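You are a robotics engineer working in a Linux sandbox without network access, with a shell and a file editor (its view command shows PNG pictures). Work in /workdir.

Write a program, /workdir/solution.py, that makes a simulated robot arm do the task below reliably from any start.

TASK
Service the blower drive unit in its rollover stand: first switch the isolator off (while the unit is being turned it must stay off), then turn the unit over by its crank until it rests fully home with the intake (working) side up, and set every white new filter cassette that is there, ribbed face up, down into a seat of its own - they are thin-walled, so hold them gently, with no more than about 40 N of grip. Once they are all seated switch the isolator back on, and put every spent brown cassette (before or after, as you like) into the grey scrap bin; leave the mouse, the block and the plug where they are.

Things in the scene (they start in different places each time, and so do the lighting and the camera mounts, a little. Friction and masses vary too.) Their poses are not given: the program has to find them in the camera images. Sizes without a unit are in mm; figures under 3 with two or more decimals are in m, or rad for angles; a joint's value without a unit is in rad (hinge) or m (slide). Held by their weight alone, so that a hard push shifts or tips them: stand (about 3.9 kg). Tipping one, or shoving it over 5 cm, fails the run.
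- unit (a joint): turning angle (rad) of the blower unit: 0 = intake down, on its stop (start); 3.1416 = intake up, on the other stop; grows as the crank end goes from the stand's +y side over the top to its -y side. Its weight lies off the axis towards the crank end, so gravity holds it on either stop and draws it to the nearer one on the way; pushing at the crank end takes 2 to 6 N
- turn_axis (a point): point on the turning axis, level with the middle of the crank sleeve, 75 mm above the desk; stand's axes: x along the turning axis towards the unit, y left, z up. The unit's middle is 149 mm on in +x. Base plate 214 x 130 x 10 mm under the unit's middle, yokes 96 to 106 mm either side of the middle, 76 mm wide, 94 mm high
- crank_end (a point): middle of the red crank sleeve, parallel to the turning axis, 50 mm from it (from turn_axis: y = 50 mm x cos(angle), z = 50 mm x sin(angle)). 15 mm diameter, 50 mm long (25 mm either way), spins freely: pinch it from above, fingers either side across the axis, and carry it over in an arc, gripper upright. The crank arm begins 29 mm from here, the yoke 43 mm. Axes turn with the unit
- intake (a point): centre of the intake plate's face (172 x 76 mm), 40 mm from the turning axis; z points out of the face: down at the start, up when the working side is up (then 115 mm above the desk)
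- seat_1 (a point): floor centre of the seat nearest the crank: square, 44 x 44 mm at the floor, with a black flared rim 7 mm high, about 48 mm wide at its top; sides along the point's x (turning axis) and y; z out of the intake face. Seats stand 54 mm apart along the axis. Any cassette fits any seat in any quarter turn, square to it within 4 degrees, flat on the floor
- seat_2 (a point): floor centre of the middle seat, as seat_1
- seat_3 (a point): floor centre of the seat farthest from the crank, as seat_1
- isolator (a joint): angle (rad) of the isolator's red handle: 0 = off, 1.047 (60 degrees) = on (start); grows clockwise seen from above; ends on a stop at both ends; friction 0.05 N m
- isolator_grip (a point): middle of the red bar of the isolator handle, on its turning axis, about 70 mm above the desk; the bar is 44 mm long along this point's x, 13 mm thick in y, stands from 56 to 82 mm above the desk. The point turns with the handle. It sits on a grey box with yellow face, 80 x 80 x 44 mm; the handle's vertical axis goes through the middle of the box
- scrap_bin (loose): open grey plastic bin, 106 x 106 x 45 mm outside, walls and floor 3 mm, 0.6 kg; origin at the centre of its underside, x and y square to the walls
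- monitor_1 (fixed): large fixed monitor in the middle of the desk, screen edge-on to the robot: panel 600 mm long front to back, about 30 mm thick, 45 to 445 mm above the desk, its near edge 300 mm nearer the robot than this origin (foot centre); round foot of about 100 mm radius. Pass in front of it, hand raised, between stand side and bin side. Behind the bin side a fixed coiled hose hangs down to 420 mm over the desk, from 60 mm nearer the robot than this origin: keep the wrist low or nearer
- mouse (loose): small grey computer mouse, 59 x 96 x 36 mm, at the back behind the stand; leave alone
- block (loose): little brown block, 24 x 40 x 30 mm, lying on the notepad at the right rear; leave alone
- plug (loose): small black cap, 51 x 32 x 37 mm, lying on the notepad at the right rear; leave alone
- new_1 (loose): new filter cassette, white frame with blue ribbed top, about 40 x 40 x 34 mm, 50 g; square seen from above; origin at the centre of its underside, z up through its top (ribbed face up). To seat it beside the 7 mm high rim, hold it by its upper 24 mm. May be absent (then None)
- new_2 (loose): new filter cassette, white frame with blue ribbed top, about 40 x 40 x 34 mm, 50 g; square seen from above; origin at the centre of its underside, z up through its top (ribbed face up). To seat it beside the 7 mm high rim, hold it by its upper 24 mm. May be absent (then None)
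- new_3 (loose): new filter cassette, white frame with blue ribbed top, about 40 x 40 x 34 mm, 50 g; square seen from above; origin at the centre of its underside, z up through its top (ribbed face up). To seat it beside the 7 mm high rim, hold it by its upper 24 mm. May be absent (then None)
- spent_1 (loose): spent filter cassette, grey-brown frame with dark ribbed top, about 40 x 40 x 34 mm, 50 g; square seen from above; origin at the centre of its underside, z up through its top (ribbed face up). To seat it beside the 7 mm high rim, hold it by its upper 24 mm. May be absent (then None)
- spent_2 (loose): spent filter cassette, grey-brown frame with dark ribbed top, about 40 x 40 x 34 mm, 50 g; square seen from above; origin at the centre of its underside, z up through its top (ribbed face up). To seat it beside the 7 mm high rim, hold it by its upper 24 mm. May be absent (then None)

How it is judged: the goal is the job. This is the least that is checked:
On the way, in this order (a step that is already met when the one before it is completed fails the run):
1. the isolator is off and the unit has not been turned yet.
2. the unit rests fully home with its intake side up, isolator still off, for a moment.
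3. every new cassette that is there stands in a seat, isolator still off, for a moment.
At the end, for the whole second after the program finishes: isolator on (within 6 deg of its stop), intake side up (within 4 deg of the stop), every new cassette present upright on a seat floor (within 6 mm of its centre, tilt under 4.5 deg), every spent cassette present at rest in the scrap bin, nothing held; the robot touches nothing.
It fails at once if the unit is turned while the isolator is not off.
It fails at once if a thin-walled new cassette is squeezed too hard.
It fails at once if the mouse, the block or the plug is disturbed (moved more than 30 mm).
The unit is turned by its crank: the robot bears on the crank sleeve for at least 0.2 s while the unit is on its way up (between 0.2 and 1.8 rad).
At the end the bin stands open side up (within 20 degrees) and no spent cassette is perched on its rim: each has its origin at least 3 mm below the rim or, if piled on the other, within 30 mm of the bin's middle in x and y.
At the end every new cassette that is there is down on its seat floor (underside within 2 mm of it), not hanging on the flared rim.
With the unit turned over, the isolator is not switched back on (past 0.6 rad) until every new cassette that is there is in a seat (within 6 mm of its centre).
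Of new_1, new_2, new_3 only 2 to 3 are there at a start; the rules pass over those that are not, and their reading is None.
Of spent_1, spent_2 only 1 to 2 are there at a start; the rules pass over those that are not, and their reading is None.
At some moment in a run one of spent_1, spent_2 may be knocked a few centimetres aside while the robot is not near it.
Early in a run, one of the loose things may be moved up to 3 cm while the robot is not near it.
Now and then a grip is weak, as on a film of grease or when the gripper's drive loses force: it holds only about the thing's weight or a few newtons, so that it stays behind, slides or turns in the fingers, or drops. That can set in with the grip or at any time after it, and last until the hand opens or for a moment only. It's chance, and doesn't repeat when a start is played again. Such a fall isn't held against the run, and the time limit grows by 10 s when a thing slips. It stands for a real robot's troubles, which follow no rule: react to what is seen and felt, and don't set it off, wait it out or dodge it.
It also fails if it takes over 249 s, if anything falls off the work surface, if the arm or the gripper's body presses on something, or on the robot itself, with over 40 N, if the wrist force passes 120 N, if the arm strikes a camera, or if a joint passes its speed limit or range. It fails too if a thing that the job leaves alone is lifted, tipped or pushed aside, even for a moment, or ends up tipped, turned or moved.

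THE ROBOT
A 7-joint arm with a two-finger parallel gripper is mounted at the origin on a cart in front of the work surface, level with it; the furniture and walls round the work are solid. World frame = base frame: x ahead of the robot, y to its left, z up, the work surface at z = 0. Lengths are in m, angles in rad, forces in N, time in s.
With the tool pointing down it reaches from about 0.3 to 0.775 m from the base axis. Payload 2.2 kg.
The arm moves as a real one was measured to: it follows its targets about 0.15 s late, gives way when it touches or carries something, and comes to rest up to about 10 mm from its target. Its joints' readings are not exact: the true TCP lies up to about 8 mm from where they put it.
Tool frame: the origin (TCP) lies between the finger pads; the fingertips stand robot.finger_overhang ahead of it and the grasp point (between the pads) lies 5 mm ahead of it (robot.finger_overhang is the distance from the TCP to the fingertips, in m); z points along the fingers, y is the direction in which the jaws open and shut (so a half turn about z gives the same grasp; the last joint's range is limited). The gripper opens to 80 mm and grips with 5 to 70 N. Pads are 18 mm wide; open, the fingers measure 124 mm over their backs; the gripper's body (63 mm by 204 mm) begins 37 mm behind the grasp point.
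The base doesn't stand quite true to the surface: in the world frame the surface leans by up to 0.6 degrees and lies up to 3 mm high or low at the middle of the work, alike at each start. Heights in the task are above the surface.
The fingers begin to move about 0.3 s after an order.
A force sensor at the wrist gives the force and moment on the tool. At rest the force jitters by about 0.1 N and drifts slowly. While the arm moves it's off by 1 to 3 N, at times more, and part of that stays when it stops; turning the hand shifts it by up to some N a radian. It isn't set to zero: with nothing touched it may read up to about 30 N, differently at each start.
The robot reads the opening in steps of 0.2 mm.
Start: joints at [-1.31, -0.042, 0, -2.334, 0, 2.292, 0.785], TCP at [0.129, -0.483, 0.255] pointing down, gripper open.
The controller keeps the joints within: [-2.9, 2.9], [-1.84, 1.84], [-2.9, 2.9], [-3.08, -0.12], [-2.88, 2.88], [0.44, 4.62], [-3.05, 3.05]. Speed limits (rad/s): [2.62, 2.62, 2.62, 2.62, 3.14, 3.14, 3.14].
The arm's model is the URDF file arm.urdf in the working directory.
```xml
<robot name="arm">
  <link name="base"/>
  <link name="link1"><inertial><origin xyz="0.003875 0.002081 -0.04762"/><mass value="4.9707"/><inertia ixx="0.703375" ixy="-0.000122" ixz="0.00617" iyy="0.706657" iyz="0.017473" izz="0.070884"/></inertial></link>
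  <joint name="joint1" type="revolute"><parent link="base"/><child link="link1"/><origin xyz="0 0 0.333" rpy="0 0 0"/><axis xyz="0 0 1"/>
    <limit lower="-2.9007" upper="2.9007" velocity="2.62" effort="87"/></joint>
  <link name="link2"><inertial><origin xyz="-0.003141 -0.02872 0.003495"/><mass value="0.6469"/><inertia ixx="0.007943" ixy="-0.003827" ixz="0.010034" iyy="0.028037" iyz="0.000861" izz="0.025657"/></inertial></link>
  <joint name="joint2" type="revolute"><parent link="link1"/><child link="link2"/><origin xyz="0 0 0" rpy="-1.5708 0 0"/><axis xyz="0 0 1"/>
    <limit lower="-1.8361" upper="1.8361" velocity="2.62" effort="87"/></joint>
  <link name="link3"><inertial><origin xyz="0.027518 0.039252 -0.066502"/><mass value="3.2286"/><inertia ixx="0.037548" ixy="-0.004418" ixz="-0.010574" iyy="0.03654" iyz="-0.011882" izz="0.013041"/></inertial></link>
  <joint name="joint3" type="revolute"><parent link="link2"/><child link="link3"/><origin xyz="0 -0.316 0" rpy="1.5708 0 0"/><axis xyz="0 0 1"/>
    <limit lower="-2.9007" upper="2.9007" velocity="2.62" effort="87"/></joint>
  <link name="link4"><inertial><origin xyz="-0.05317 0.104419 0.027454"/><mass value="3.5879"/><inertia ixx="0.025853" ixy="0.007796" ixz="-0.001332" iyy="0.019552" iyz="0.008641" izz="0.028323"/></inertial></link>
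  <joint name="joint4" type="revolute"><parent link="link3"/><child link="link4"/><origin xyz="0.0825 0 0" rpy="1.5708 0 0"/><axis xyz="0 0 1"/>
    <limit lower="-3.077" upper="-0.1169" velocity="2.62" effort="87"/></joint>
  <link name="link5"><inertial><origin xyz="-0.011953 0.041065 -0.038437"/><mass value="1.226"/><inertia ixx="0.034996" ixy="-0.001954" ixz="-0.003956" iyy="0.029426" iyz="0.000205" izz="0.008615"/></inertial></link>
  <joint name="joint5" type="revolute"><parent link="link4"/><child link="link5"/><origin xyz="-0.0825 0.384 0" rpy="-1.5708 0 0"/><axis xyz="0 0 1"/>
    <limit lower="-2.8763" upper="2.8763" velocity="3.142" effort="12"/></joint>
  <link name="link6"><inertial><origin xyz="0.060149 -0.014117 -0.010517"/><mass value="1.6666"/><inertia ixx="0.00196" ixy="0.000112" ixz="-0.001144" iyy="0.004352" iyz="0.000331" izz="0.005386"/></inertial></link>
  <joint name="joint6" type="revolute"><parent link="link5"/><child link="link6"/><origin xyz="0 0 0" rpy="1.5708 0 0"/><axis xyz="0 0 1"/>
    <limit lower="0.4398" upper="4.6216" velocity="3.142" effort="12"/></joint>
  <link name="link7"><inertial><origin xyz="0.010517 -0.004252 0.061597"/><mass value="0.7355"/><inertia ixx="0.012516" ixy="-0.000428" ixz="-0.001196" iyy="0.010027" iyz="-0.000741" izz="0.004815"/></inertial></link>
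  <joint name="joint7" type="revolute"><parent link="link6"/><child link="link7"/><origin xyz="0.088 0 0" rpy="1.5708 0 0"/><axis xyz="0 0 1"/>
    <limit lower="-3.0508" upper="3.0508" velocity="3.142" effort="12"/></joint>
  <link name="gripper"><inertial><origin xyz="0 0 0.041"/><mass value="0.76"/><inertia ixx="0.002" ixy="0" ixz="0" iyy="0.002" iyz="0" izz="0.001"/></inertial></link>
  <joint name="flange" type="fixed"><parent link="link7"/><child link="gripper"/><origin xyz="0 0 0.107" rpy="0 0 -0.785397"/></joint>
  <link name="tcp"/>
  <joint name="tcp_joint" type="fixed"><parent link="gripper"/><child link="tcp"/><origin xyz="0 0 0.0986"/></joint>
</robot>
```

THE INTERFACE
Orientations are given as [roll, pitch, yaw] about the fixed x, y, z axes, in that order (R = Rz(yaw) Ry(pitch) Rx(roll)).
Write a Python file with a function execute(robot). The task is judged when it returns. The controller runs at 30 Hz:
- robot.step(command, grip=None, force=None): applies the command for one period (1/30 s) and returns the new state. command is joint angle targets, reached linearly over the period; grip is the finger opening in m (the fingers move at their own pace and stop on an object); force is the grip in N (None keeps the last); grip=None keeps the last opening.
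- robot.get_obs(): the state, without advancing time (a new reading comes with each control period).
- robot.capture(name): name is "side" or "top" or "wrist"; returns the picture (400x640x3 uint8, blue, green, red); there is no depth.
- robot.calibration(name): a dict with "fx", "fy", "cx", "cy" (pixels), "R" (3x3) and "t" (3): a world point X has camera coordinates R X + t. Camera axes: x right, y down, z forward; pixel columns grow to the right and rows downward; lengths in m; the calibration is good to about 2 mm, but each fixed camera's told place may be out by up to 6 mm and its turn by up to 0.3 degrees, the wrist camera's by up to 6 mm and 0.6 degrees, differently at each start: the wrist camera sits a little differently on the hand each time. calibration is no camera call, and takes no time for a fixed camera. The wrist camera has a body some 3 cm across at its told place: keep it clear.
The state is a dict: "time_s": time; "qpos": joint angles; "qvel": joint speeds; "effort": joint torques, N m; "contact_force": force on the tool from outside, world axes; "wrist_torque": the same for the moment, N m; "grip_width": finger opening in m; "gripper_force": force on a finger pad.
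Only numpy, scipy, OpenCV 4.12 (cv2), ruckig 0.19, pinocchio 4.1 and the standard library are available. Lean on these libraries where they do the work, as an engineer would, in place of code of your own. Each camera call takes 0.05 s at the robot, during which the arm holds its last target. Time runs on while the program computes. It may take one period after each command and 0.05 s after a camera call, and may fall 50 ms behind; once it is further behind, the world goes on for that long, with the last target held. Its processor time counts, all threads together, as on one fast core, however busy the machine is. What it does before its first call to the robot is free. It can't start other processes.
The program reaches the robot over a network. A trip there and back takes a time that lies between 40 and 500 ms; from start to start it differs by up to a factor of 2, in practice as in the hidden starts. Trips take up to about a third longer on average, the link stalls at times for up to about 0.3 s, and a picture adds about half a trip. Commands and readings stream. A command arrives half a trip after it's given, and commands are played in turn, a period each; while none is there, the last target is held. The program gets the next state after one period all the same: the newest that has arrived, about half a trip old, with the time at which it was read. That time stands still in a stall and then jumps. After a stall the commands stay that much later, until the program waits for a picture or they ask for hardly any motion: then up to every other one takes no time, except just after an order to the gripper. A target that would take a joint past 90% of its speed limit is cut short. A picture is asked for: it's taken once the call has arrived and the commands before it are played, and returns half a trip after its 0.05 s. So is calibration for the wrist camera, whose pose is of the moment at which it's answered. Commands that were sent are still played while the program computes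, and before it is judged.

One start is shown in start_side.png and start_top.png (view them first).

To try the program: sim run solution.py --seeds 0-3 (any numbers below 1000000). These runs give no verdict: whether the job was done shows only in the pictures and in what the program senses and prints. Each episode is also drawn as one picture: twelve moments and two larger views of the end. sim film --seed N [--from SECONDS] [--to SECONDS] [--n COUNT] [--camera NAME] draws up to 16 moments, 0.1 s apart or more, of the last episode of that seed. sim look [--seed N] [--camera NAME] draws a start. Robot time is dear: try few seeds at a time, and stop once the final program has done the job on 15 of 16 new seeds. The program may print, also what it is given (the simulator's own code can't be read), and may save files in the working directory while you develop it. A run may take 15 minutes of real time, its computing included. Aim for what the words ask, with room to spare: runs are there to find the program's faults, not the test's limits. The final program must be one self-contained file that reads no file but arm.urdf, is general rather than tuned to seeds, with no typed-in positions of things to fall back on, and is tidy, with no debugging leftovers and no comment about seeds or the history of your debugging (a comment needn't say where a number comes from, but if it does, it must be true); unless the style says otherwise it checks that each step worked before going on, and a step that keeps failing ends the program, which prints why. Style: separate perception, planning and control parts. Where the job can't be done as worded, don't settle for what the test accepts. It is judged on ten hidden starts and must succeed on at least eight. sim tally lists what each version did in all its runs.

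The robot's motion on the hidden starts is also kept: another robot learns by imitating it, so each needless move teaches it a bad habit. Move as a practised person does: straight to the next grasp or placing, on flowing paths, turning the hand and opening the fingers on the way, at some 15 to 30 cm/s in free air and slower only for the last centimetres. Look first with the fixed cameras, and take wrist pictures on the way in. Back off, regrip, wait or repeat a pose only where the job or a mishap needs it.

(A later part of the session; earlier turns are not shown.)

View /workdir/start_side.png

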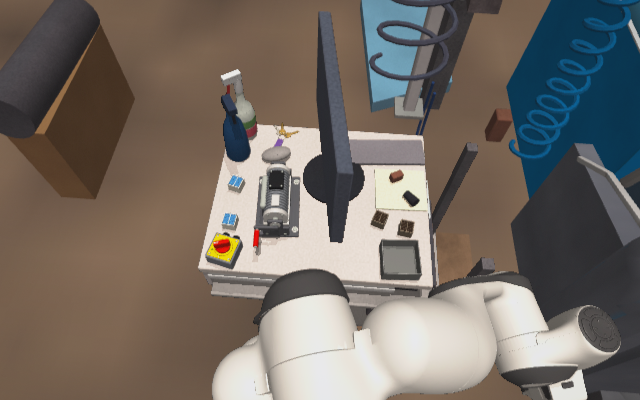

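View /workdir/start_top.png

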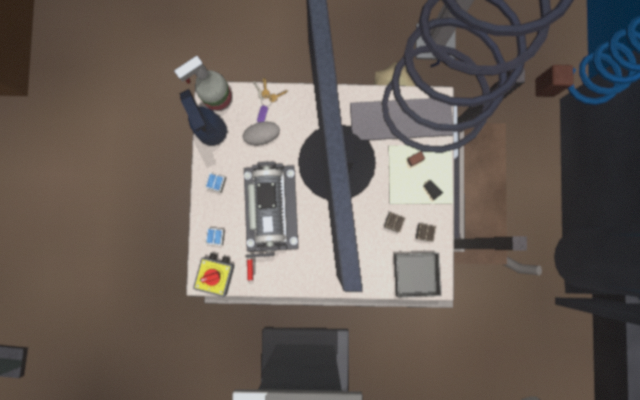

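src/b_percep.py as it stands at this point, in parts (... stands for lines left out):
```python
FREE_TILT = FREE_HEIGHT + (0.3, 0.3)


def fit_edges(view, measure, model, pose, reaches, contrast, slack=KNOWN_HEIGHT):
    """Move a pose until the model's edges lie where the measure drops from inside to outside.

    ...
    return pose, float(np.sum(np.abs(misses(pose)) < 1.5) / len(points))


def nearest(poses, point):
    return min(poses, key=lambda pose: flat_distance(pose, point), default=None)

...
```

```bash
cd /workdir; sed -i 's/0.25 if b.width > 0.08 else 0.04/0.15 if b.width > 0.08 else 0.04/' src/f_job.py; sed -i 's/(0.0, 0.1, 0.2)):/(0.0, 0.1, 0.2, 0.28)):/; s/(GRASP_HEIGHT + 0.01 \* roll)/(GRASP_HEIGHT + 0.05 * roll ** 2)/' src/d_plan.py; python t3.py; sh mk.sh; ./run.sh dev.py 0 r1
```

```text
data/start0.pkl 0.19 7
  new [0.2308 0.1337] 0.08 [-0.0012  0.0099  0.0245] [0.1    0.2    3.2659] 0.076 [0.0065] 0.018
  new [0.0973 0.1392] 0.07 [-0.0011  0.0099  0.024 ] [0.     0.2    3.2522] 0.076 [0.0078] 0.008
  new [0.1598 0.1292] 0.23 [-0.0027  0.0096  0.026 ] [0.2    0.2    3.4199] 0.076 [0.0056] 0.024
  spent [ 0.5626 -0.2262  0.      1.249 ] [-0.     0.15   1.249] 0.058 [0.0095] 0.017 0.004
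data/start1.pkl 0.17 6
  new [0.0844 0.1451] -0.17 [0.    0.    0.024] [0.     0.2    3.2119] 0.063 [0.005] 0.006
  new [0.2239 0.1242] -0.3 [0.0006 0.01   0.0279] [0.28   0.2    3.0848] 0.075 [0.0038] 0.034
  spent [ 0.5689 -0.2145  0.      1.3521] [-0.      0.3     1.3521] 0.058 [0.0092] 0.034 0.003
  spent [ 0.5413 -0.2951  0.      1.249 ] [-0.      0.3     2.8198] 0.058 [0.0101] 0.068 0.009
data/start2.pkl 0.16 7
  new [0.0896 0.137 ] 0.05 [-0.0009  0.01    0.024 ] [0.     0.2    3.2323] 0.076 [0.0059] 0.011
  new [0.2294 0.131 ] 0.07 [-0.0004  0.01    0.0245] [0.1    0.2    3.1812] 0.079 [0.0052] 0.02
  new [0.1564 0.1319] -0.04 [-0.0004  0.01    0.0245] [0.1    0.2    3.1812] 0.078 [0.0061] 0.023
  spent [ 0.5727 -0.2245  0.      1.3734] [-0.      0.15    1.3734] 0.058 [0.0079] 0.017 0.004
data/start3.pkl 0.17 5
  new [0.0786 0.1479] 0.05 [0.    0.    0.024] [0.     0.2    3.2323] 0.056 [0.0068] 0.004
  new [0.2153 0.1323] 0.2 [-0.0024  0.0097  0.026 ] [0.2    0.2    3.3866] 0.076 [0.0056] 0.023
  spent [ 0.5701 -0.2366  0.     -1.4464] [-0.      0.3     1.6952] 0.058 [0.0089] 0.046 0.002
  spent [ 0.5619 -0.3098  0.     -1.3258] [-0.      0.3     1.8158] 0.058 [0.007] 0.066 0.004
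data/start4.pkl 0.14 5
  new [0.1497 0.1444] -0.29 [0.0014 0.0048 0.0245] [0.1    0.2    2.8633] 0.066 [0.0061] 0.012
  new [0.0877 0.1433] -0.01 [0.    0.005 0.024] [0.     0.2    3.1416] 0.066 [0.008] 0.006
  new [0.2176 0.1368] -0.21 [0.0003 0.01   0.024 ] [0.     0.2    3.1142] 0.075 [0.0055] 0.023
  spent [ 0.563  -0.309   0.     -1.5708] [-0.      0.3     1.5708] 0.058 [0.0095] 0.067 0.003
data/start5.pkl 0.19 6
  new [0.2235 0.1435] 0.09 [-0.0008  0.0049  0.024 ] [0.     0.2    3.3067] 0.066 [0.0067] 0.006
  new [0.085  0.1412] -0.32 [0.0004 0.005  0.0245] [0.1    0.2    3.0666] 0.073 [0.0055] 0.017
  spent [ 0.546 -0.31   0.    -1.249] [-0.      0.3     1.8925] 0.058 [0.007] 0.067 0.003
data/start6.pkl 0.15 7
  new [0.2201 0.1467] -0.0 [-0.      0.005   0.0279] [0.28   0.2    3.1428] 0.066 [0.005] 0.079
  new [0.0821 0.1359] -0.0 [0.    0.01  0.024] [0.     0.2    3.1416] 0.076 [0.0058] 0.009
  spent [ 0.5419 -0.2233  0.     -0.3218] [-0.     0.15   1.249] 0.058 [0.0083] 0.014 0.005
  spent [ 0.5715 -0.3085  0.     -0.3218] [-0.     0.15   1.249] 0.058 [0.0082] 0.071 0.004
data/start7.pkl 0.16 7
  new [0.2227 0.1389] 0.07 [-0.0006  0.005   0.0245] [0.1    0.2    3.2522] 0.066 [0.0068] 0.012
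  new [0.0863 0.1327] -0.04 [0.     0.01   0.0245] [0.1    0.2    3.1416] 0.076 [0.0055] 0.015
  spent [ 0.5567 -0.2317  0.     -1.4601] [-0.      0.3     0.1107] 0.058 [0.0053] 0.035 0.008
  spent [ 0.566  -0.313   0.      1.3258] [-0.      0.15    1.3258] 0.058 [0.0079] 0.07 0.004
seed 0: ran (59.83 s, 0.37 s of it while the program computed)
  peaks (forces smoothed over 0.04 s; joint_speed as a share of its limit): {'wrist_N': 14.48, 'joint_speed': 0.53}
  printed:
      top [  30.2  133.5 -116.5] [ 0.089 -0.016 -0.016]
      top [  13.8  129.6 -117.5] [ 0.234 -0.017 -0.001]
      top [   5.6  141.  -118.5] [ 0.073 -0.009 -0.011]
      grasp [0.671 0.222 0.035 0.1   0.2   3.291 0.   ] [-0.0015  0.0099  0.0245] 0.076 [0.00610109]
      held [ -0.2   0.  -27. ] [  1.7   0.9 -27.4] -0.042
      seats [0.5981 0.0737 0.1241 0.0642] [ 0.  -0.3 -1.6  3.1]
      short [-0.1  0.7  2.6 -2.7 -1.  -0.1  0.4] [ 0.6 -0.1 -1.9]
      top [1.6 2.6 1.4] [-0.    -0.006 -0.021]
      top [  14.   129.6 -116.6] [ 0.234 -0.021 -0.007]
      top [   5.1  141.7 -118.2] [ 0.072  0.003 -0.001]
      grasp [0.6   0.214 0.036 0.2   0.2   3.436 0.   ] [-0.0029  0.0096  0.026 ] 0.076 [0.00563183]
      held [  0.2   0.  -27.1] [  1.9   2.1 -26.2] -0.098
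      seats [0.5982 0.0741 0.1233 0.0692] [ 0.3  0.3 -1.3  8.6]
      short [-0.5  0.9  5.1  1.1 -2.   3.  -1.4] [ 1.1  0.  -4.3]
      held [  1.9   2.1 -26.2] [  1.9   2.1 -26.2] -0.098
      seats [0.5979 0.0741 0.1242 0.0659] [-0.4  0.1  0.9 -3.3]
      short [ 0.   0.5  4.2  1.3 -1.1 -3.4 -2.6] [ 1.1  0.  -2.8]
      held [  1.9   2.1 -26.2] [  1.9   2.1 -26.2] -0.098
      seats [0.5979 0.0741 0.124  0.0656] [ 0.  -0.1 -0.2 -0.2]
      short [-0.2  0.3  4.4  1.4 -1.5 -3.5 -2.9] [ 1.6  0.3 -4.3]
      top [-1.9  2.2  1. ] [ 0.003 -0.023 -0.02 ]
      top [   5.4  141.8 -116.7] [ 0.073  0.001 -0.007]
      grasp [0.54  0.217 0.033 0.    0.2   3.206 0.   ] [-0.0003  0.005   0.024 ] 0.06892848455665285 [0.0061215]
      held [  0.5   0.  -25.9] [  3.    0.1 -26.4] 0.057
      seats [0.5988 0.0743 0.1231 0.0686] [ 0.5  0.3 -1.   4.4]
      short [-0.   0.4  0.6  0.  -0.8  0.  -1.6] [ 1.2  1.  -3. ]
      top [ 0.9 -0.6  2.6] [ 0.049 -0.015 -0.015]
      bin [ 0.4437 -0.2788  0.0083 -0.0054] [[ 0.5814 -0.294   0.0083 -0.3082]]
      grasp [ 0.581 -0.294  0.029 -0.     0.15   1.263  1.1  ] 0.057999999999999996 [0.00792093] 0.0701341136491376
      bin [ 0.4418 -0.2806  0.0021  0.0036] [[ 0.4447 -0.2793  0.0021 -1.5865]]
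    REC data/run66698481134.pkl
seed 0 drawn, picture: /workdir/pics/film_12_0.png
1 run
```

```bash
cd /workdir; python an.py r1_0 "range(3,18)"
```

View /workdir/pics/a.png

View /workdir/pics/b.png

View /workdir/pics/film_12_0.png

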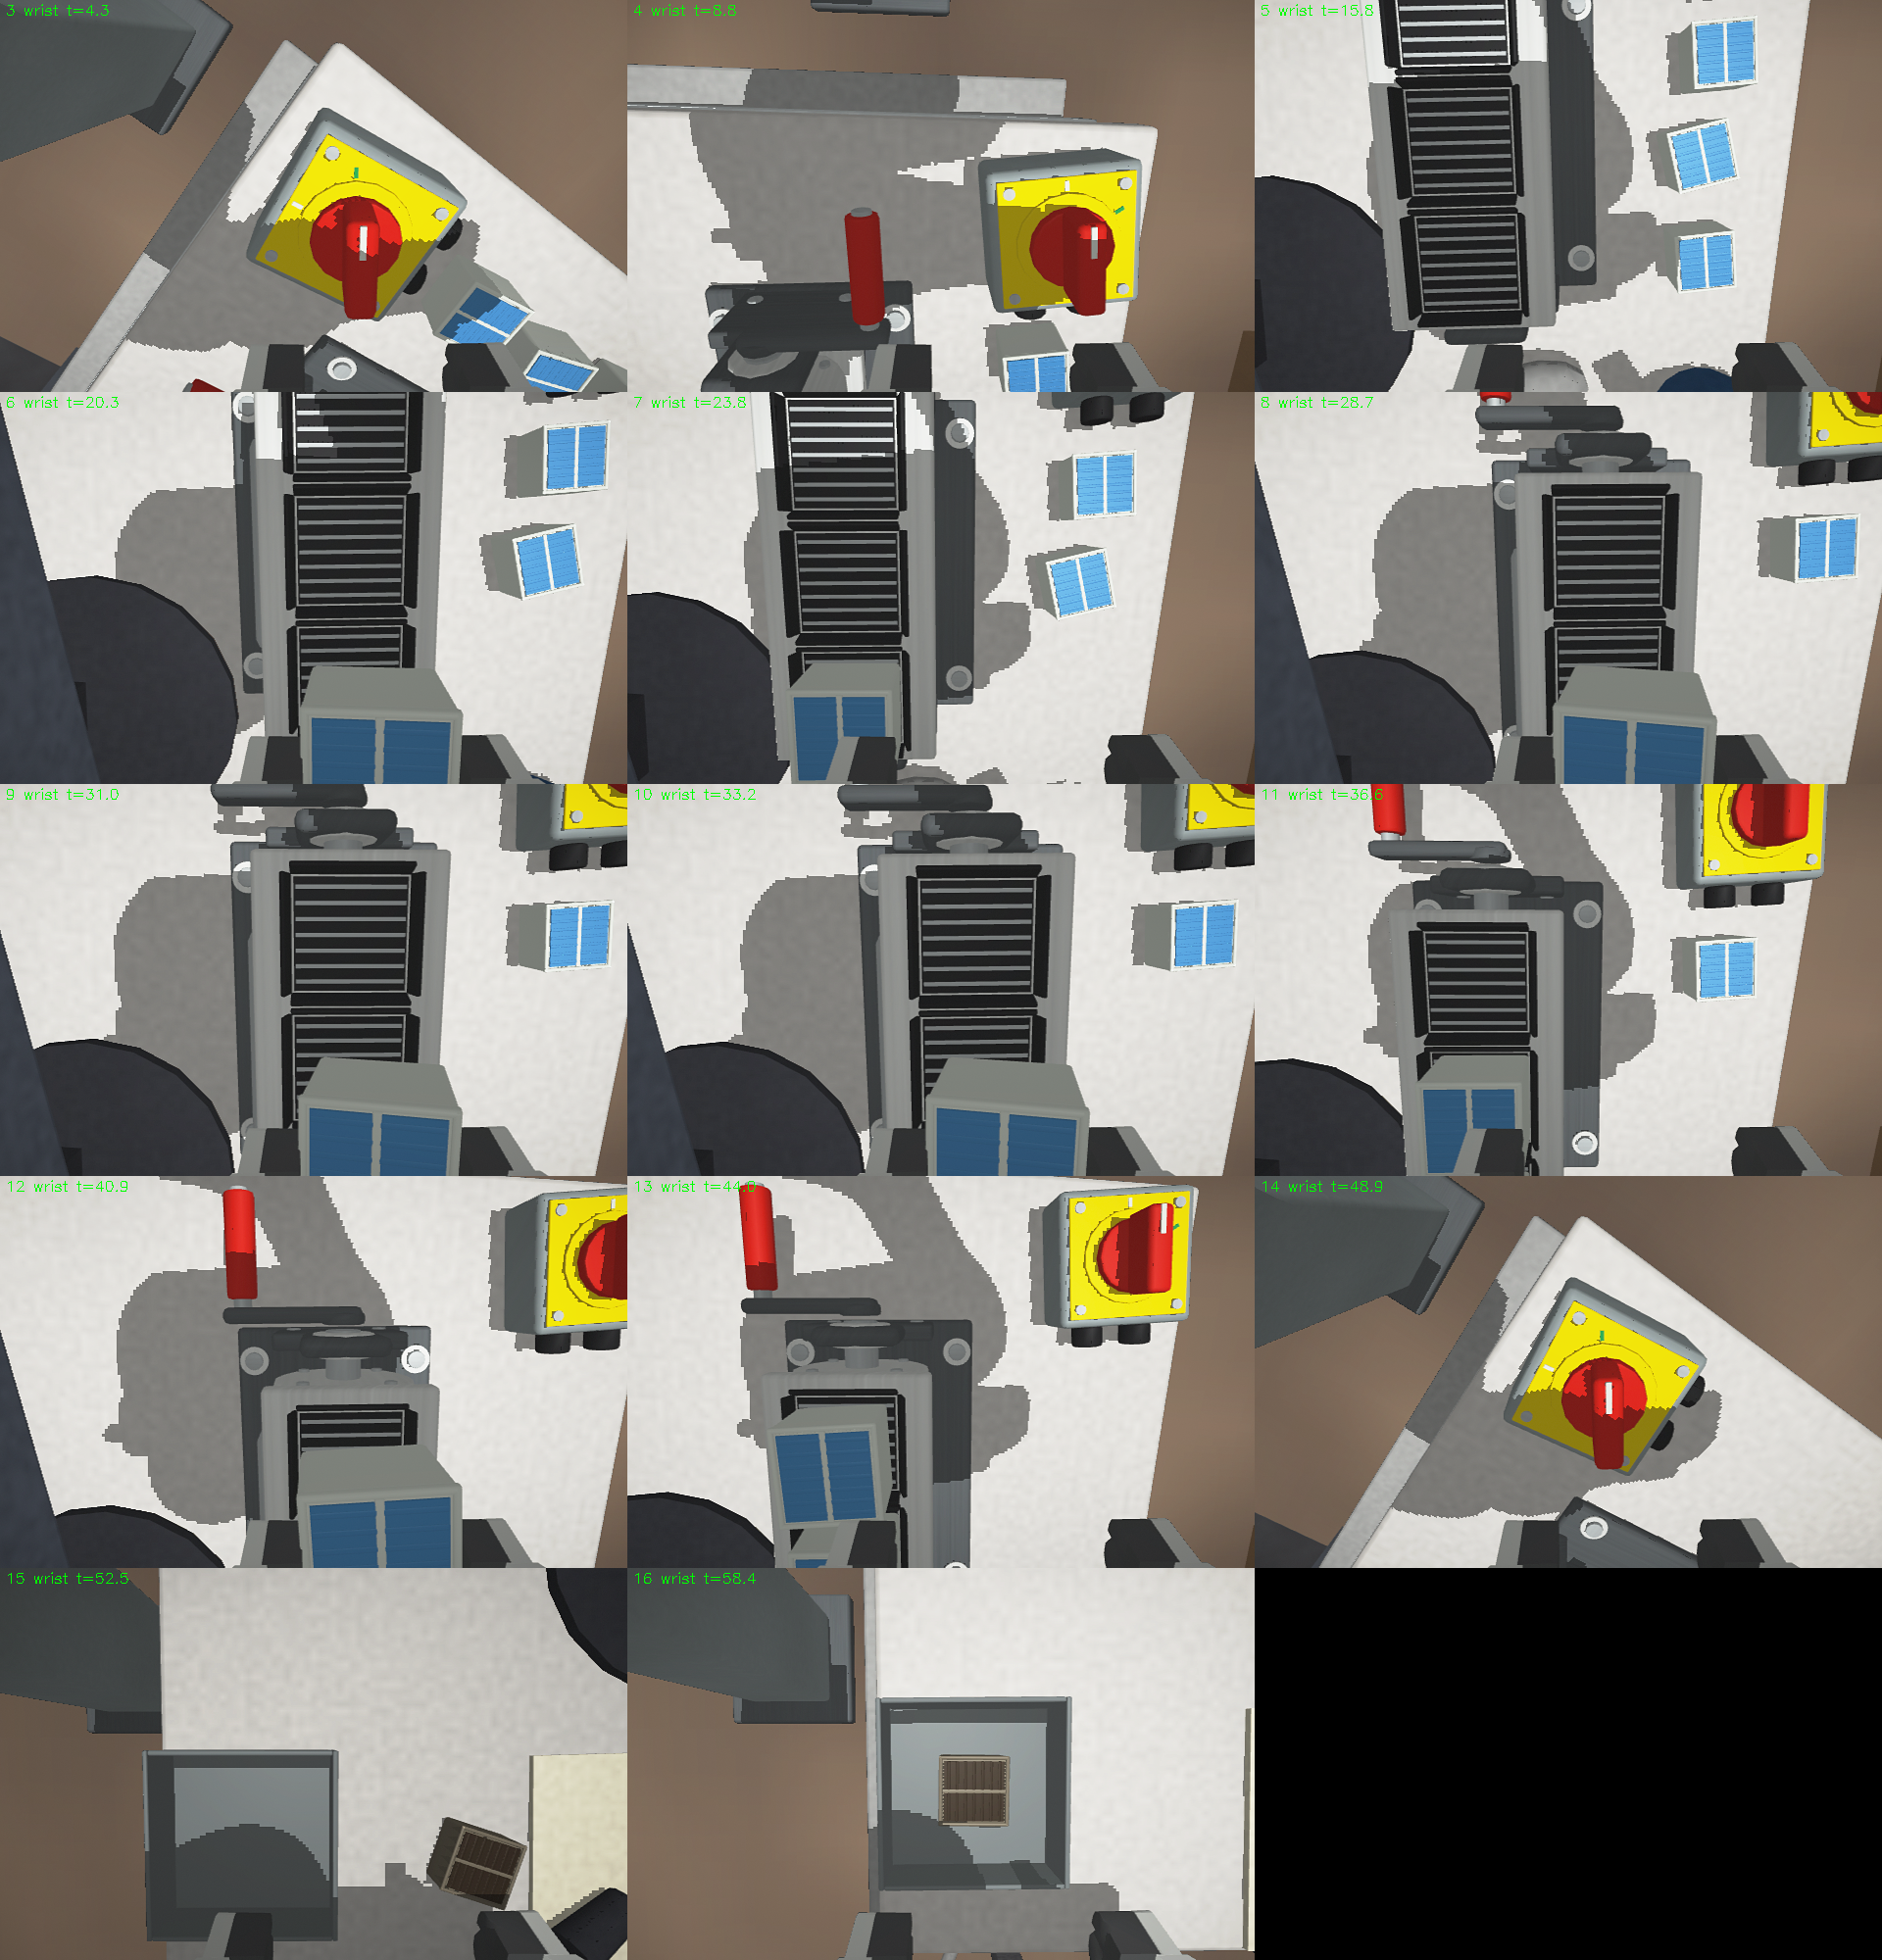

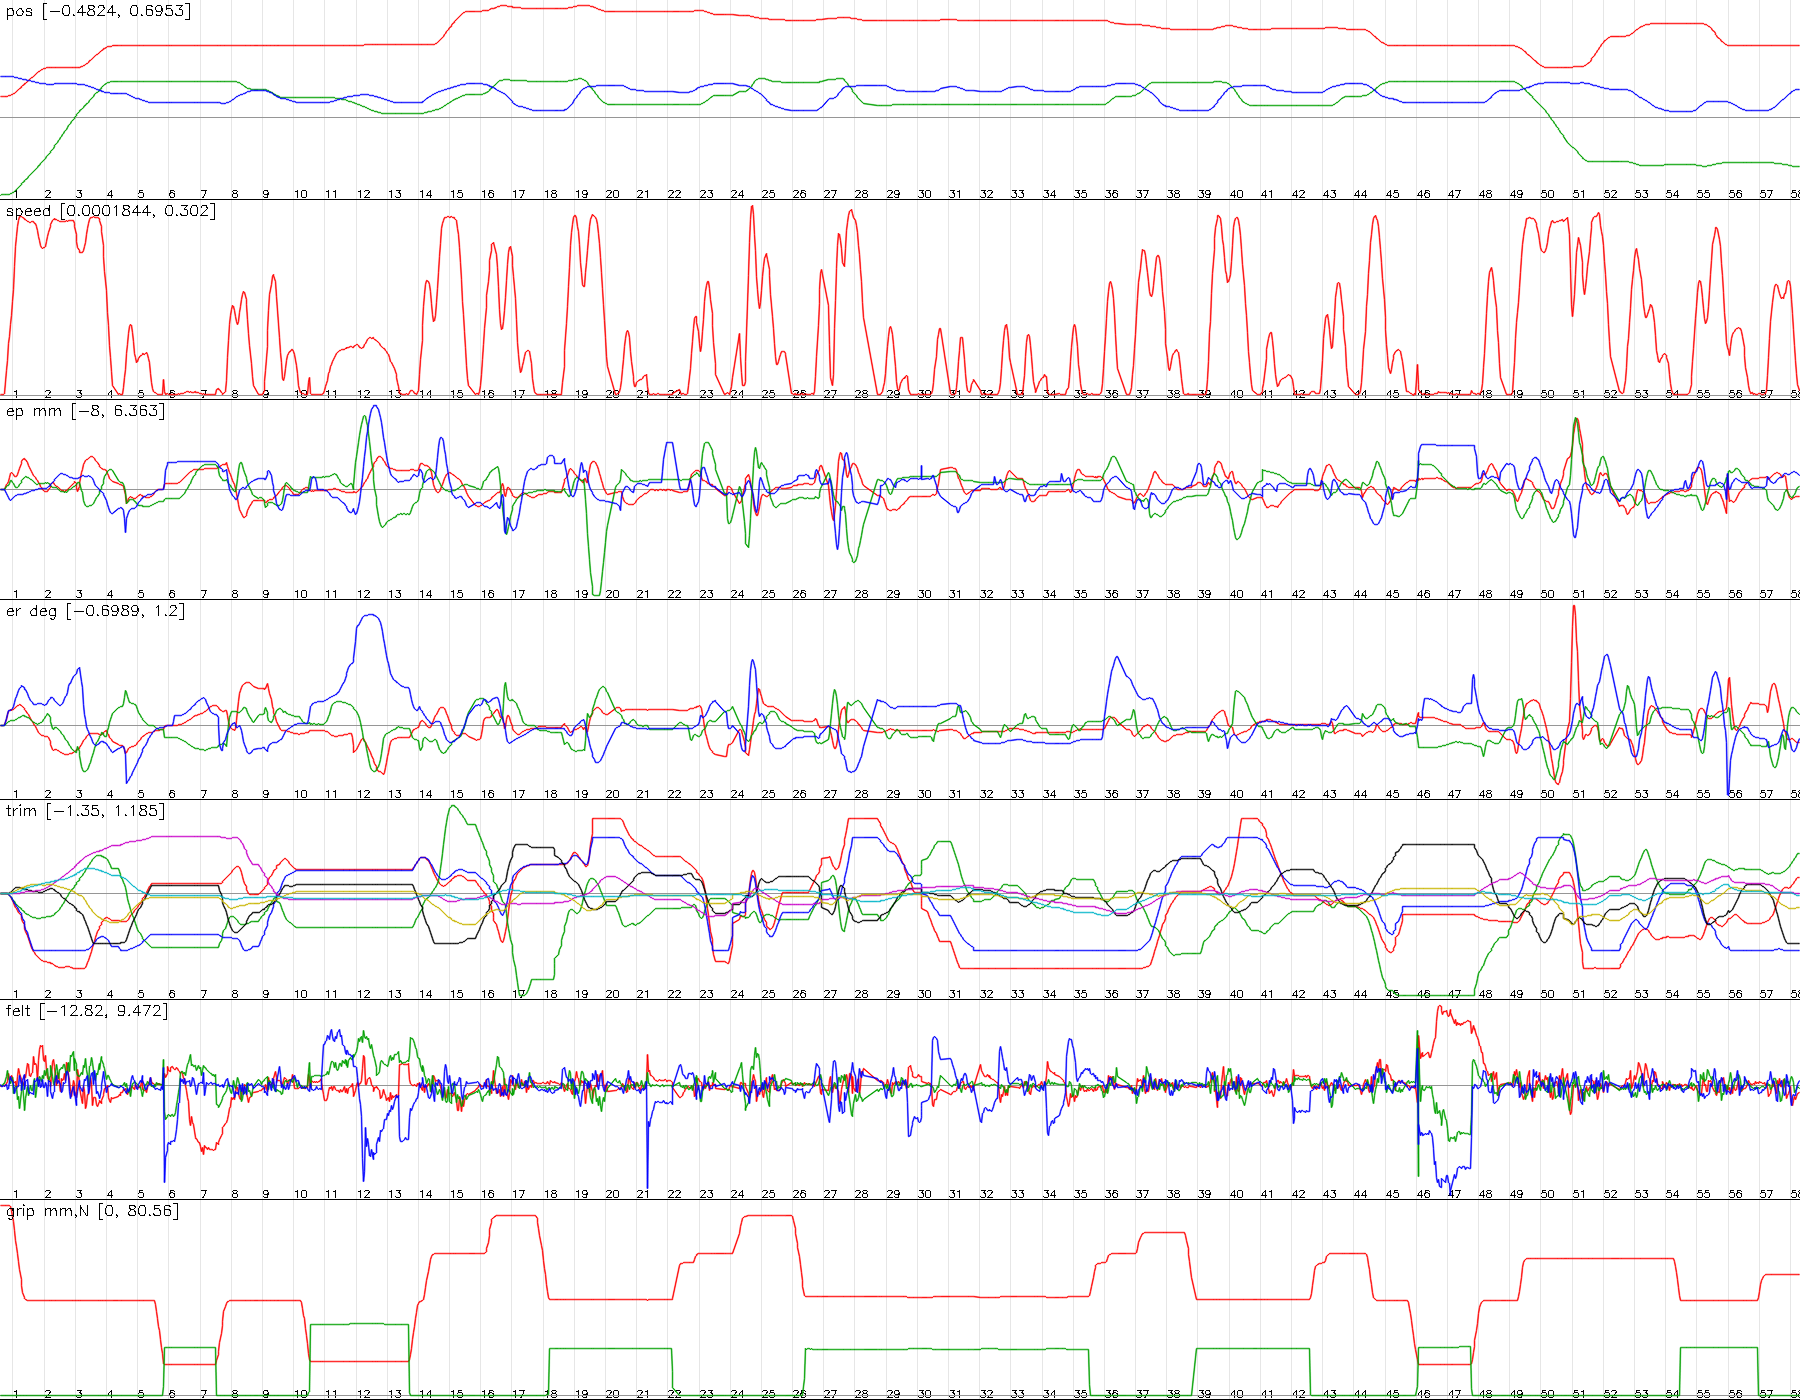

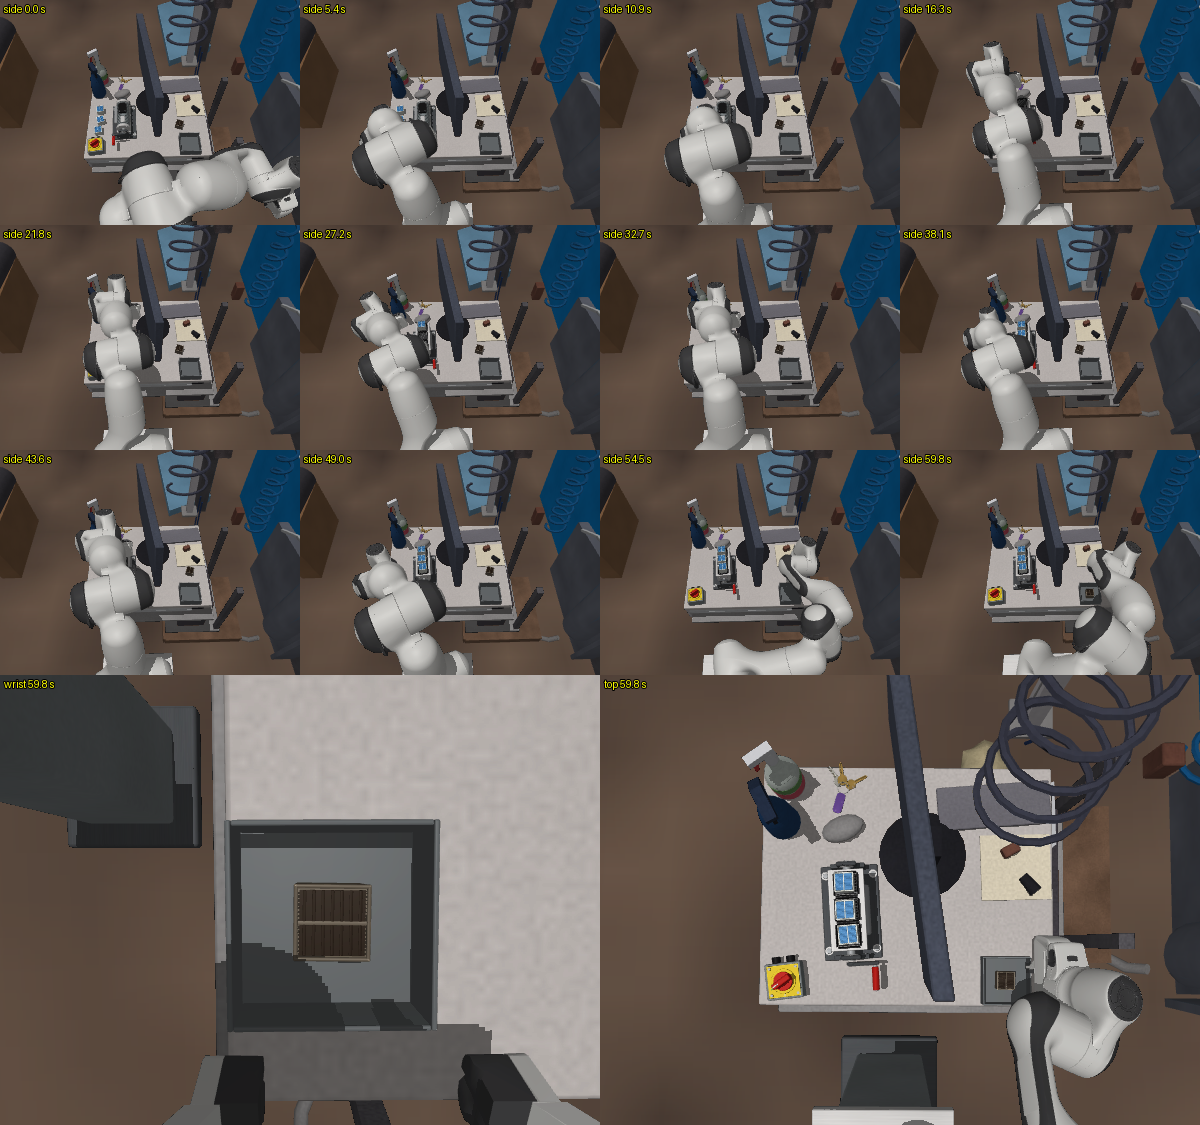

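```bash
cd /workdir; python - <<'E'
import re
s=open('src/b_percep.py').read()
a=s.index("def fit_edges("); b=s.index("def nearest(")
s=s[:a]+'''def fit_edges(view, parts, pose, reaches, slack=KNOWN_HEIGHT):
    """Move a pose until a model's edges lie on the picture's.

    parts: (edges, measure, contrast); across its edges the measure drops by the contrast or more, outwards.
    reaches: how far to search in each round (pixels); slack: how far the given pose is trusted.
    Returns the pose and, for each part, the share of its points that lie on an edge.
    """
    points, directions = (np.vstack(rows) for rows in zip(*[part[0] for part in parts]))
    owner = np.repeat(np.arange(len(parts)), [len(part[0][0]) for part in parts])
    contrast = np.array([part[2] for part in parts])[owner]
    prior, pose, slack = np.array(pose, float), np.array(pose, float), np.array(slack)
    rows = np.arange(len(points))
    for reach in reaches:
        pixels = view.project(to_world(pose, points))
        along = view.project(to_world(pose, points + 0.001 * directions)) - pixels
        outward = np.c_[-along[:, 1], along[:, 0]] / np.linalg.norm(along, axis=1, keepdims=True)
        offsets = np.arange(-reach - 1.5, reach + 1.6, 0.5)
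        probes = pixels[:, None] + offsets[:, None] * outward[:, None]
        profile = np.vstack([view.sample(part[1], probes[owner == i]) for i, part in enumerate(parts)])
        drop, offsets = np.nan_to_num(profile[:, :-4] - profile[:, 4:]), offsets[2:-2]
        best = 1 + np.argmax((drop * (1 - 0.3 * np.abs(offsets) / reach))[:, 1:-1], axis=1)
        around = np.maximum(drop[rows[:, None], best[:, None] + [-1, 0, 1]], 1e-6) ** 2
        found = offsets[best] + 0.5 * (around[:, 2] - around[:, 0]) / around.sum(axis=1)
        targets, seen = pixels + found[:, None] * outward, drop[rows, best] > contrast
        if seen.sum() < 6:
            return prior, np.zeros(len(parts))
        softness = max(0.7, reach / 5)

        def misses(trial):
            return np.sum((view.project(to_world(trial, points)) - targets) * outward, axis=1)

        def residuals(trial):
            miss = misses(trial)[seen]
            return np.concatenate([miss / np.sqrt(1 + np.abs(miss) / softness) / (1 + np.abs(miss) / softness / 8) ** 0.25,
                                   (trial - prior) / slack])

        pose = least_squares(residuals, pose, x_scale=[1e-3, 1e-3, 1e-3, 2e-2, 5e-2, 5e-2][:len(pose)], max_nfev=7).x
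    on_edge = seen & (np.abs(misses(pose)) < 1.5)
    return pose, np.bincount(owner, on_edge) / np.bincount(owner)


'''+s[b:]
s=s.replace('''            miss = misses(trial)[seen]
            return np.concatenate([miss / np.sqrt(1 + np.abs(miss) / softness) / (1 + np.abs(miss) / softness / 8) ** 0.25,
                                   (trial - prior) / slack])
''','''            miss = misses(trial)[seen] / softness
            return np.concatenate([softness * np.sign(miss) * np.sqrt(2 * np.log1p(miss ** 2 / 2)),
                                   (trial - prior) / slack])
''')
s=s.replace("softness = max(0.7, reach / 5)","softness = max(0.7, reach / 4)")
open('src/b_percep.py','w').write(s)

s=open('src/c_things.py').read()
def rep(a,b):
    global s
    assert a in s,a
    s=s.replace(a,b)
rep('''    pose, support = fit_edges(view, yellowness(view.image), edges(*rectangle(FACE_SIDE, FACE_SIDE), spacing=0.003),
                              face.pose, (12, 4, 2), 0.15, FREE_HEIGHT)
''','''    outline = edges(*rectangle(FACE_SIDE, FACE_SIDE), spacing=0.003)
    pose, (support,) = fit_edges(view, [(outline, yellowness(view.image), 0.15)], face.pose, (12, 4, 2), FREE_HEIGHT)
''')
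rep('''    dark = darkness(view.image)
    fits = [fit_edges(view, dark, plate_sides, shifted(sleeve + [0, 0, 0, turn], [0, -CRANK_RADIUS, 0]),
                      (5, 2), 0.1, (1e-4, 0.01, 1e-5, 0.2)) for turn in (-0.08, 0.0, 0.08)]
    fitted, support = max(fits, key=lambda fit: fit[1])
''','''    parts = [(plate_sides, darkness(view.image), 0.1)]
    fits = [fit_edges(view, parts, shifted(sleeve + [0, 0, 0, turn], [0, -CRANK_RADIUS, 0]), (5, 2),
                      (1e-4, 0.01, 1e-5, 0.2)) for turn in (-0.08, 0.0, 0.08)]
    fitted, (support,) = max(fits, key=lambda fit: fit[1][0])
''')
rep("pose, support = fit_edges(view, darkness(view.image), outline, pose, (8, 3), 0.1)","pose, (support,) = fit_edges(view, [(outline, darkness(view.image), 0.1)], pose, (8, 3))")
a=s.index("    pixel = np.linalg.norm(view.origin"); b=s.index("def find_new(")
s=s[:a]+'''    dark = darkness(view.image)
    if np.linalg.norm(view.origin - pose[:3]) > 0.6:
        pose, (support,) = fit_edges(view, [(box_outline(view, pose, BIN_SIDE, BIN_HEIGHT, 0.004), dark, 0.08)], pose, (3, 3))
    else:
        # Close up, each wall's rim stands out from whichever of its faces is in view.
        eye = to_local(pose, view.origin)
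        outer_face = np.array([eye[0], eye[1], -eye[0], -eye[1]]) > BIN_SIDE / 2
        outer, inner = (rectangle(side, side, BIN_HEIGHT) for side in (BIN_SIDE, BIN_SIDE - 2 * BIN_WALL))
        rim = edges(*[outer[i][::-1] if outside else inner[i] for i, outside in enumerate(outer_face)], spacing=0.004)
        pose, (support,) = fit_edges(view, [(rim, dark, 0.08)], pose, (12, 5, 2), (0.03, 0.03, 0.002, 0.5))
    return required(pose if support > 0.4 else None, "the scrap bin")


'''+s[b:]
rep('''    return [fit_edges(view, measure, box_outline(view, pose, CASSETTE_SIDE, CASSETTE_HEIGHT, 0.003),
                      pose, (16, 8, 3), 0.05)[0] for pose in found]''','''    return [fit_edges(view, [(box_outline(view, pose, CASSETTE_SIDE, CASSETTE_HEIGHT, 0.003), measure, 0.05)],
                      pose, (16, 8, 3))[0] for pose in found]''')
rep("fit_edges(view, solid, rims, expected, (30, 4), 0.25, (1e-4, 0.03, 0.003, 0.02))","fit_edges(view, [(rims, solid, 0.25)], expected, (30, 4), (1e-4, 0.03, 0.003, 0.02))")
a=s.index("    model = tuple(np.vstack"); b=s.index("BLUE_FIELD =")
s=s[:a]+'''    pose, supports = fit_edges(view, [(rims, dark, 0.2), (slots, dark, 0.2)], pose, (3, 1.5), (0.03, 0.03, 0.004, 0.02))
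    return required(pose if min(supports) * len(empty) > 0.2 else None, "the seats")


'''+s[b:]
rep('''        pose, support = fit_edges(view, blue, BLUE_FIELD, np.r_[top - CASSETTE_HEIGHT * UP, np.radians(angle), 0, 0],
                                  (6, 2), 0.08, FREE_TILT)
''','''        pose, (support,) = fit_edges(view, [(BLUE_FIELD, blue, 0.08)],
                                     np.r_[top - CASSETTE_HEIGHT * UP, np.radians(angle), 0, 0], (6, 2), FREE_TILT)
''')
a=s.index("def find_held("); b=s.index("def crank_angle(")
s=s[:a]+'''def find_held(view, expected):
    """The cassette in the fingers, +x towards the camera: the near end of its ribbed face, and the
    lower edge of its white front against the dark seats."""
    half, back = BLUE_SIDE / 2, BLUE_SIDE / 2 - 0.014
    corners = [(x, y, CASSETTE_HEIGHT) for x, y in ((back, -half), (half, -half), (half, half), (back, half))]
    blue = (edges(*zip(corners, corners[1:]), spacing=0.001), skyness(view.image), 0.08)
    pose, _ = fit_edges(view, [blue], expected, (45, 15, 4), (0.02, 0.02, 0.02, 0.05, 0.03, 0.01))
    pale = cv2.morphologyEx(-darkness(view.image), cv2.MORPH_OPEN, np.ones((9, 9), np.uint8))
    foot = (edges([(0.02, -0.018, 0), (0.02, 0.018, 0)], spacing=0.001), pale, 0.25)
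    pose, supports = fit_edges(view, [blue, foot], pose, (24, 6, 2), (0.02, 0.02, 0.02, 0.1, 0.1, 0.1))
    return required(pose if supports[0] > 0.55 else None, "the cassette in the fingers")


'''+s[b:]
open('src/c_things.py','w').write(s)

s=open('src/a_head.py').read()
rep('''    rotation = turn_z(pose[3]) if len(pose) == 4 else pin.rpy.rpyToMatrix(pose[4], pose[5], pose[3])
    return np.asarray(points) @ rotation.T + pose[:3]
''','''    return np.asarray(points) @ orientation(pose).T + pose[:3]
''')
rep('''def to_world(pose, points):
    """A pose may carry two more entries: tilts about its own x and y."""
''','''def orientation(pose):
    return turn_z(pose[3]) if len(pose) == 4 else pin.rpy.rpyToMatrix(pose[4], pose[5], pose[3])


def frame_of(pose):
    return pin.SE3(orientation(pose), np.array(pose[:3]))


def pose_of(frame):
    roll, pitch, yaw = pin.rpy.matrixToRpy(frame.rotation)
    return np.r_[frame.translation, yaw, roll, pitch]


def to_world(pose, points):
''')
rep("A thing's pose is [x, y, z, yaw]. A hand pose is [x, y, z, roll, lean, yaw, swivel]:\nthe grasp point,","A thing's pose is [x, y, z, yaw], followed by its tilts about x and y if it may be tilted.\nA hand pose is [x, y, z, roll, lean, yaw, swivel]: the grasp point,")
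rep('''class Kinematics:''','''def hand_frame(hand):
    return pin.SE3(attitude(hand), np.array(hand[:3]))


def hand_of(frame, near_yaw, swivel):
    roll, pitch, yaw = pin.rpy.matrixToRpy(frame.rotation)
    return np.r_[frame.translation, wrap(roll - np.pi), -pitch, closest_turn(yaw, near_yaw, 2 * np.pi), swivel]


class Kinematics:''')
a=s.index("        tcp = self.tcp(q)\n        roll, pitch"); b=s.index("    def solve(")
s=s[:a]+'''        return hand_of(self.tcp(q) * pin.SE3(np.eye(3), GRASP_AHEAD * UP), q[0] + q[2] + np.pi / 4 - q[6], q[2])

'''+s[b:]
open('src/a_head.py','w').write(s)

s=open('src/e_ctrl.py').read()
a=s.index("    def tracking_error("); b=s.index("    def tick(")
s=s[:a]+'''    def tracking_error(self, spring):
        """From the measured joints to the nearest point of the recent path, however late they are."""
        path = np.array(self.recent)
        steps = np.diff(path, axis=0)
        gaps = self.obs["qpos"] - path[:-1]
        pulls = steps @ spring
        shares = np.clip(np.sum(gaps * pulls, axis=1) / (np.sum(steps * pulls, axis=1) + 1e-12), 0, 1)
        errors = shares[:, None] * steps - gaps
        return errors[np.argmin(np.sum(errors @ spring * errors, axis=1))]

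'''+s[b:]
rep('''            self.trim = np.clip(self.trim + 1.5 * DT * spring @ self.tracking_error(), -self.FRICTION, self.FRICTION)
''','''            gain = 2.0 / (1 + (np.linalg.norm(jac[:3] @ self.obs["qvel"]) / 0.08) ** 2)  # when slow
            change = gain * spring @ self.tracking_error(spring) - 0.5 * self.trim
            self.trim = np.clip(self.trim + DT * change, -self.FRICTION, self.FRICTION)
''')
open('src/e_ctrl.py','w').write(s)
E
cat > t2.py <<'E'
from lib import *
r,mount,V=views('r1_0'); ims=[]
for i,(ro,tw) in ((6,(.1,0)),(8,(.2,0)),(12,(0,.073))):
    hand=kin.hand_pose(r['pics'][i][2]['qpos'])
    for roll in (ro,0):
        g=hand_at((0,0,.026),np.pi,roll,.2); held=hand_frame(g).inverse()*frame_of(np.array([0,0,0,np.pi+tw]))
        e=pose_of(hand_frame(hand)*held); t=time.time(); p=find_held(V[i],e); print(i,e,p,(p-e),round(time.time()-t,3))
    im=cv2.resize(V[i].image,None,fx=3,fy=3); draw(im,V[i],p,BLUE_FIELD,s=3); draw(im,V[i],p,edges(*rectangle(.04,.04),spacing=.002),(0,0,255),s=3); ims.append(im[750:,750:1550])
    print(tr(find_seats,V[i],np.array([.598,.077,.126,.05]),{6:[0,1,2],8:[0,1],12:[0]}[i]))
for i in (15,16):
    desk=find_desk(V[1]); desk.height=.008; b=find_bin(V[i],desk,(.44,-.27),.13); sp=find_spent(V[i],desk,(.5,-.27)); print(b,sp)
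    im=cv2.resize(V[i].image,None,fx=1.25*1.5,fy=1.25*1.5); draw(im,V[i],b,edges(*rectangle(.106,.106,.045),spacing=.003),s=1.875)
    for p in sp: draw(im,V[i],p,edges(*rectangle(.04,.04,.034),spacing=.003),s=1.875)
    ims.append(im)
cv2.imwrite('pics/a.png',cv2.resize(np.vstack([np.hstack(ims[:3]),np.hstack(ims[3:])]),None,fx=.8,fy=.8))
E
python t2.py; python t3.py | grep data
```

View /workdir/pics/a.png

```text
6 [ 0.6518  0.0814  0.1676 -3.1002 -0.1001 -0.0036] [ 0.6526  0.0811  0.1657 -3.0867 -0.0843  0.053 ] [ 0.0009 -0.0003 -0.0019  0.0135  0.0157  0.0567] 0.029
6 [ 0.6519  0.0789  0.1675 -3.0804 -0.0021 -0.0026] [ 0.6526  0.0809  0.1658 -3.0892 -0.0779  0.0532] [ 0.0007  0.002  -0.0017 -0.0088 -0.0758  0.0558] 0.031
[0.5981 0.0736 0.1238 0.0662]
8 [ 0.5974  0.0796  0.167  -3.1161 -0.1946 -0.0035] [ 0.5983  0.0785  0.1658 -3.1048 -0.166   0.0513] [ 0.0009 -0.0011 -0.0012  0.0112  0.0286  0.0548] 0.036
8 [ 0.5977  0.0745  0.1666 -3.0766  0.0013  0.0003] [ 0.5983  0.0782  0.1658 -3.1083 -0.157   0.0497] [ 0.0006  0.0037 -0.0008 -0.0318 -0.1584  0.0494] 0.035
[0.5982 0.0741 0.1235 0.0691]
12 [ 0.5443  0.072   0.1655 -3.0044 -0.0004  0.    ] [ 0.5426  0.0693  0.1668 -3.0583  0.0653  0.0435] [-0.0018 -0.0027  0.0013 -0.054   0.0658  0.0434] 0.029
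12 [ 0.5443  0.072   0.1655 -3.0044 -0.0004  0.    ] [ 0.5426  0.0693  0.1668 -3.0583  0.0653  0.0435] [-0.0018 -0.0027  0.0013 -0.054   0.0658  0.0434] 0.035
[0.5972 0.0757 0.1447 0.0648]
[ 0.4435 -0.2782  0.015  -0.0046] [array([ 0.5817, -0.2944,  0.008 , -0.3137])]
[ 0.441  -0.2787  0.0146  0.0032] [array([ 0.4436, -0.2782,  0.008 , -1.5868])]
data/start0.pkl 0.19 7
data/start1.pkl 0.17 6
data/start2.pkl 0.14 7
data/start3.pkl 0.16 5
data/start4.pkl 0.15 5
data/start5.pkl 0.17 6
data/start6.pkl 0.14 7
data/start7.pkl 0.17 7
```

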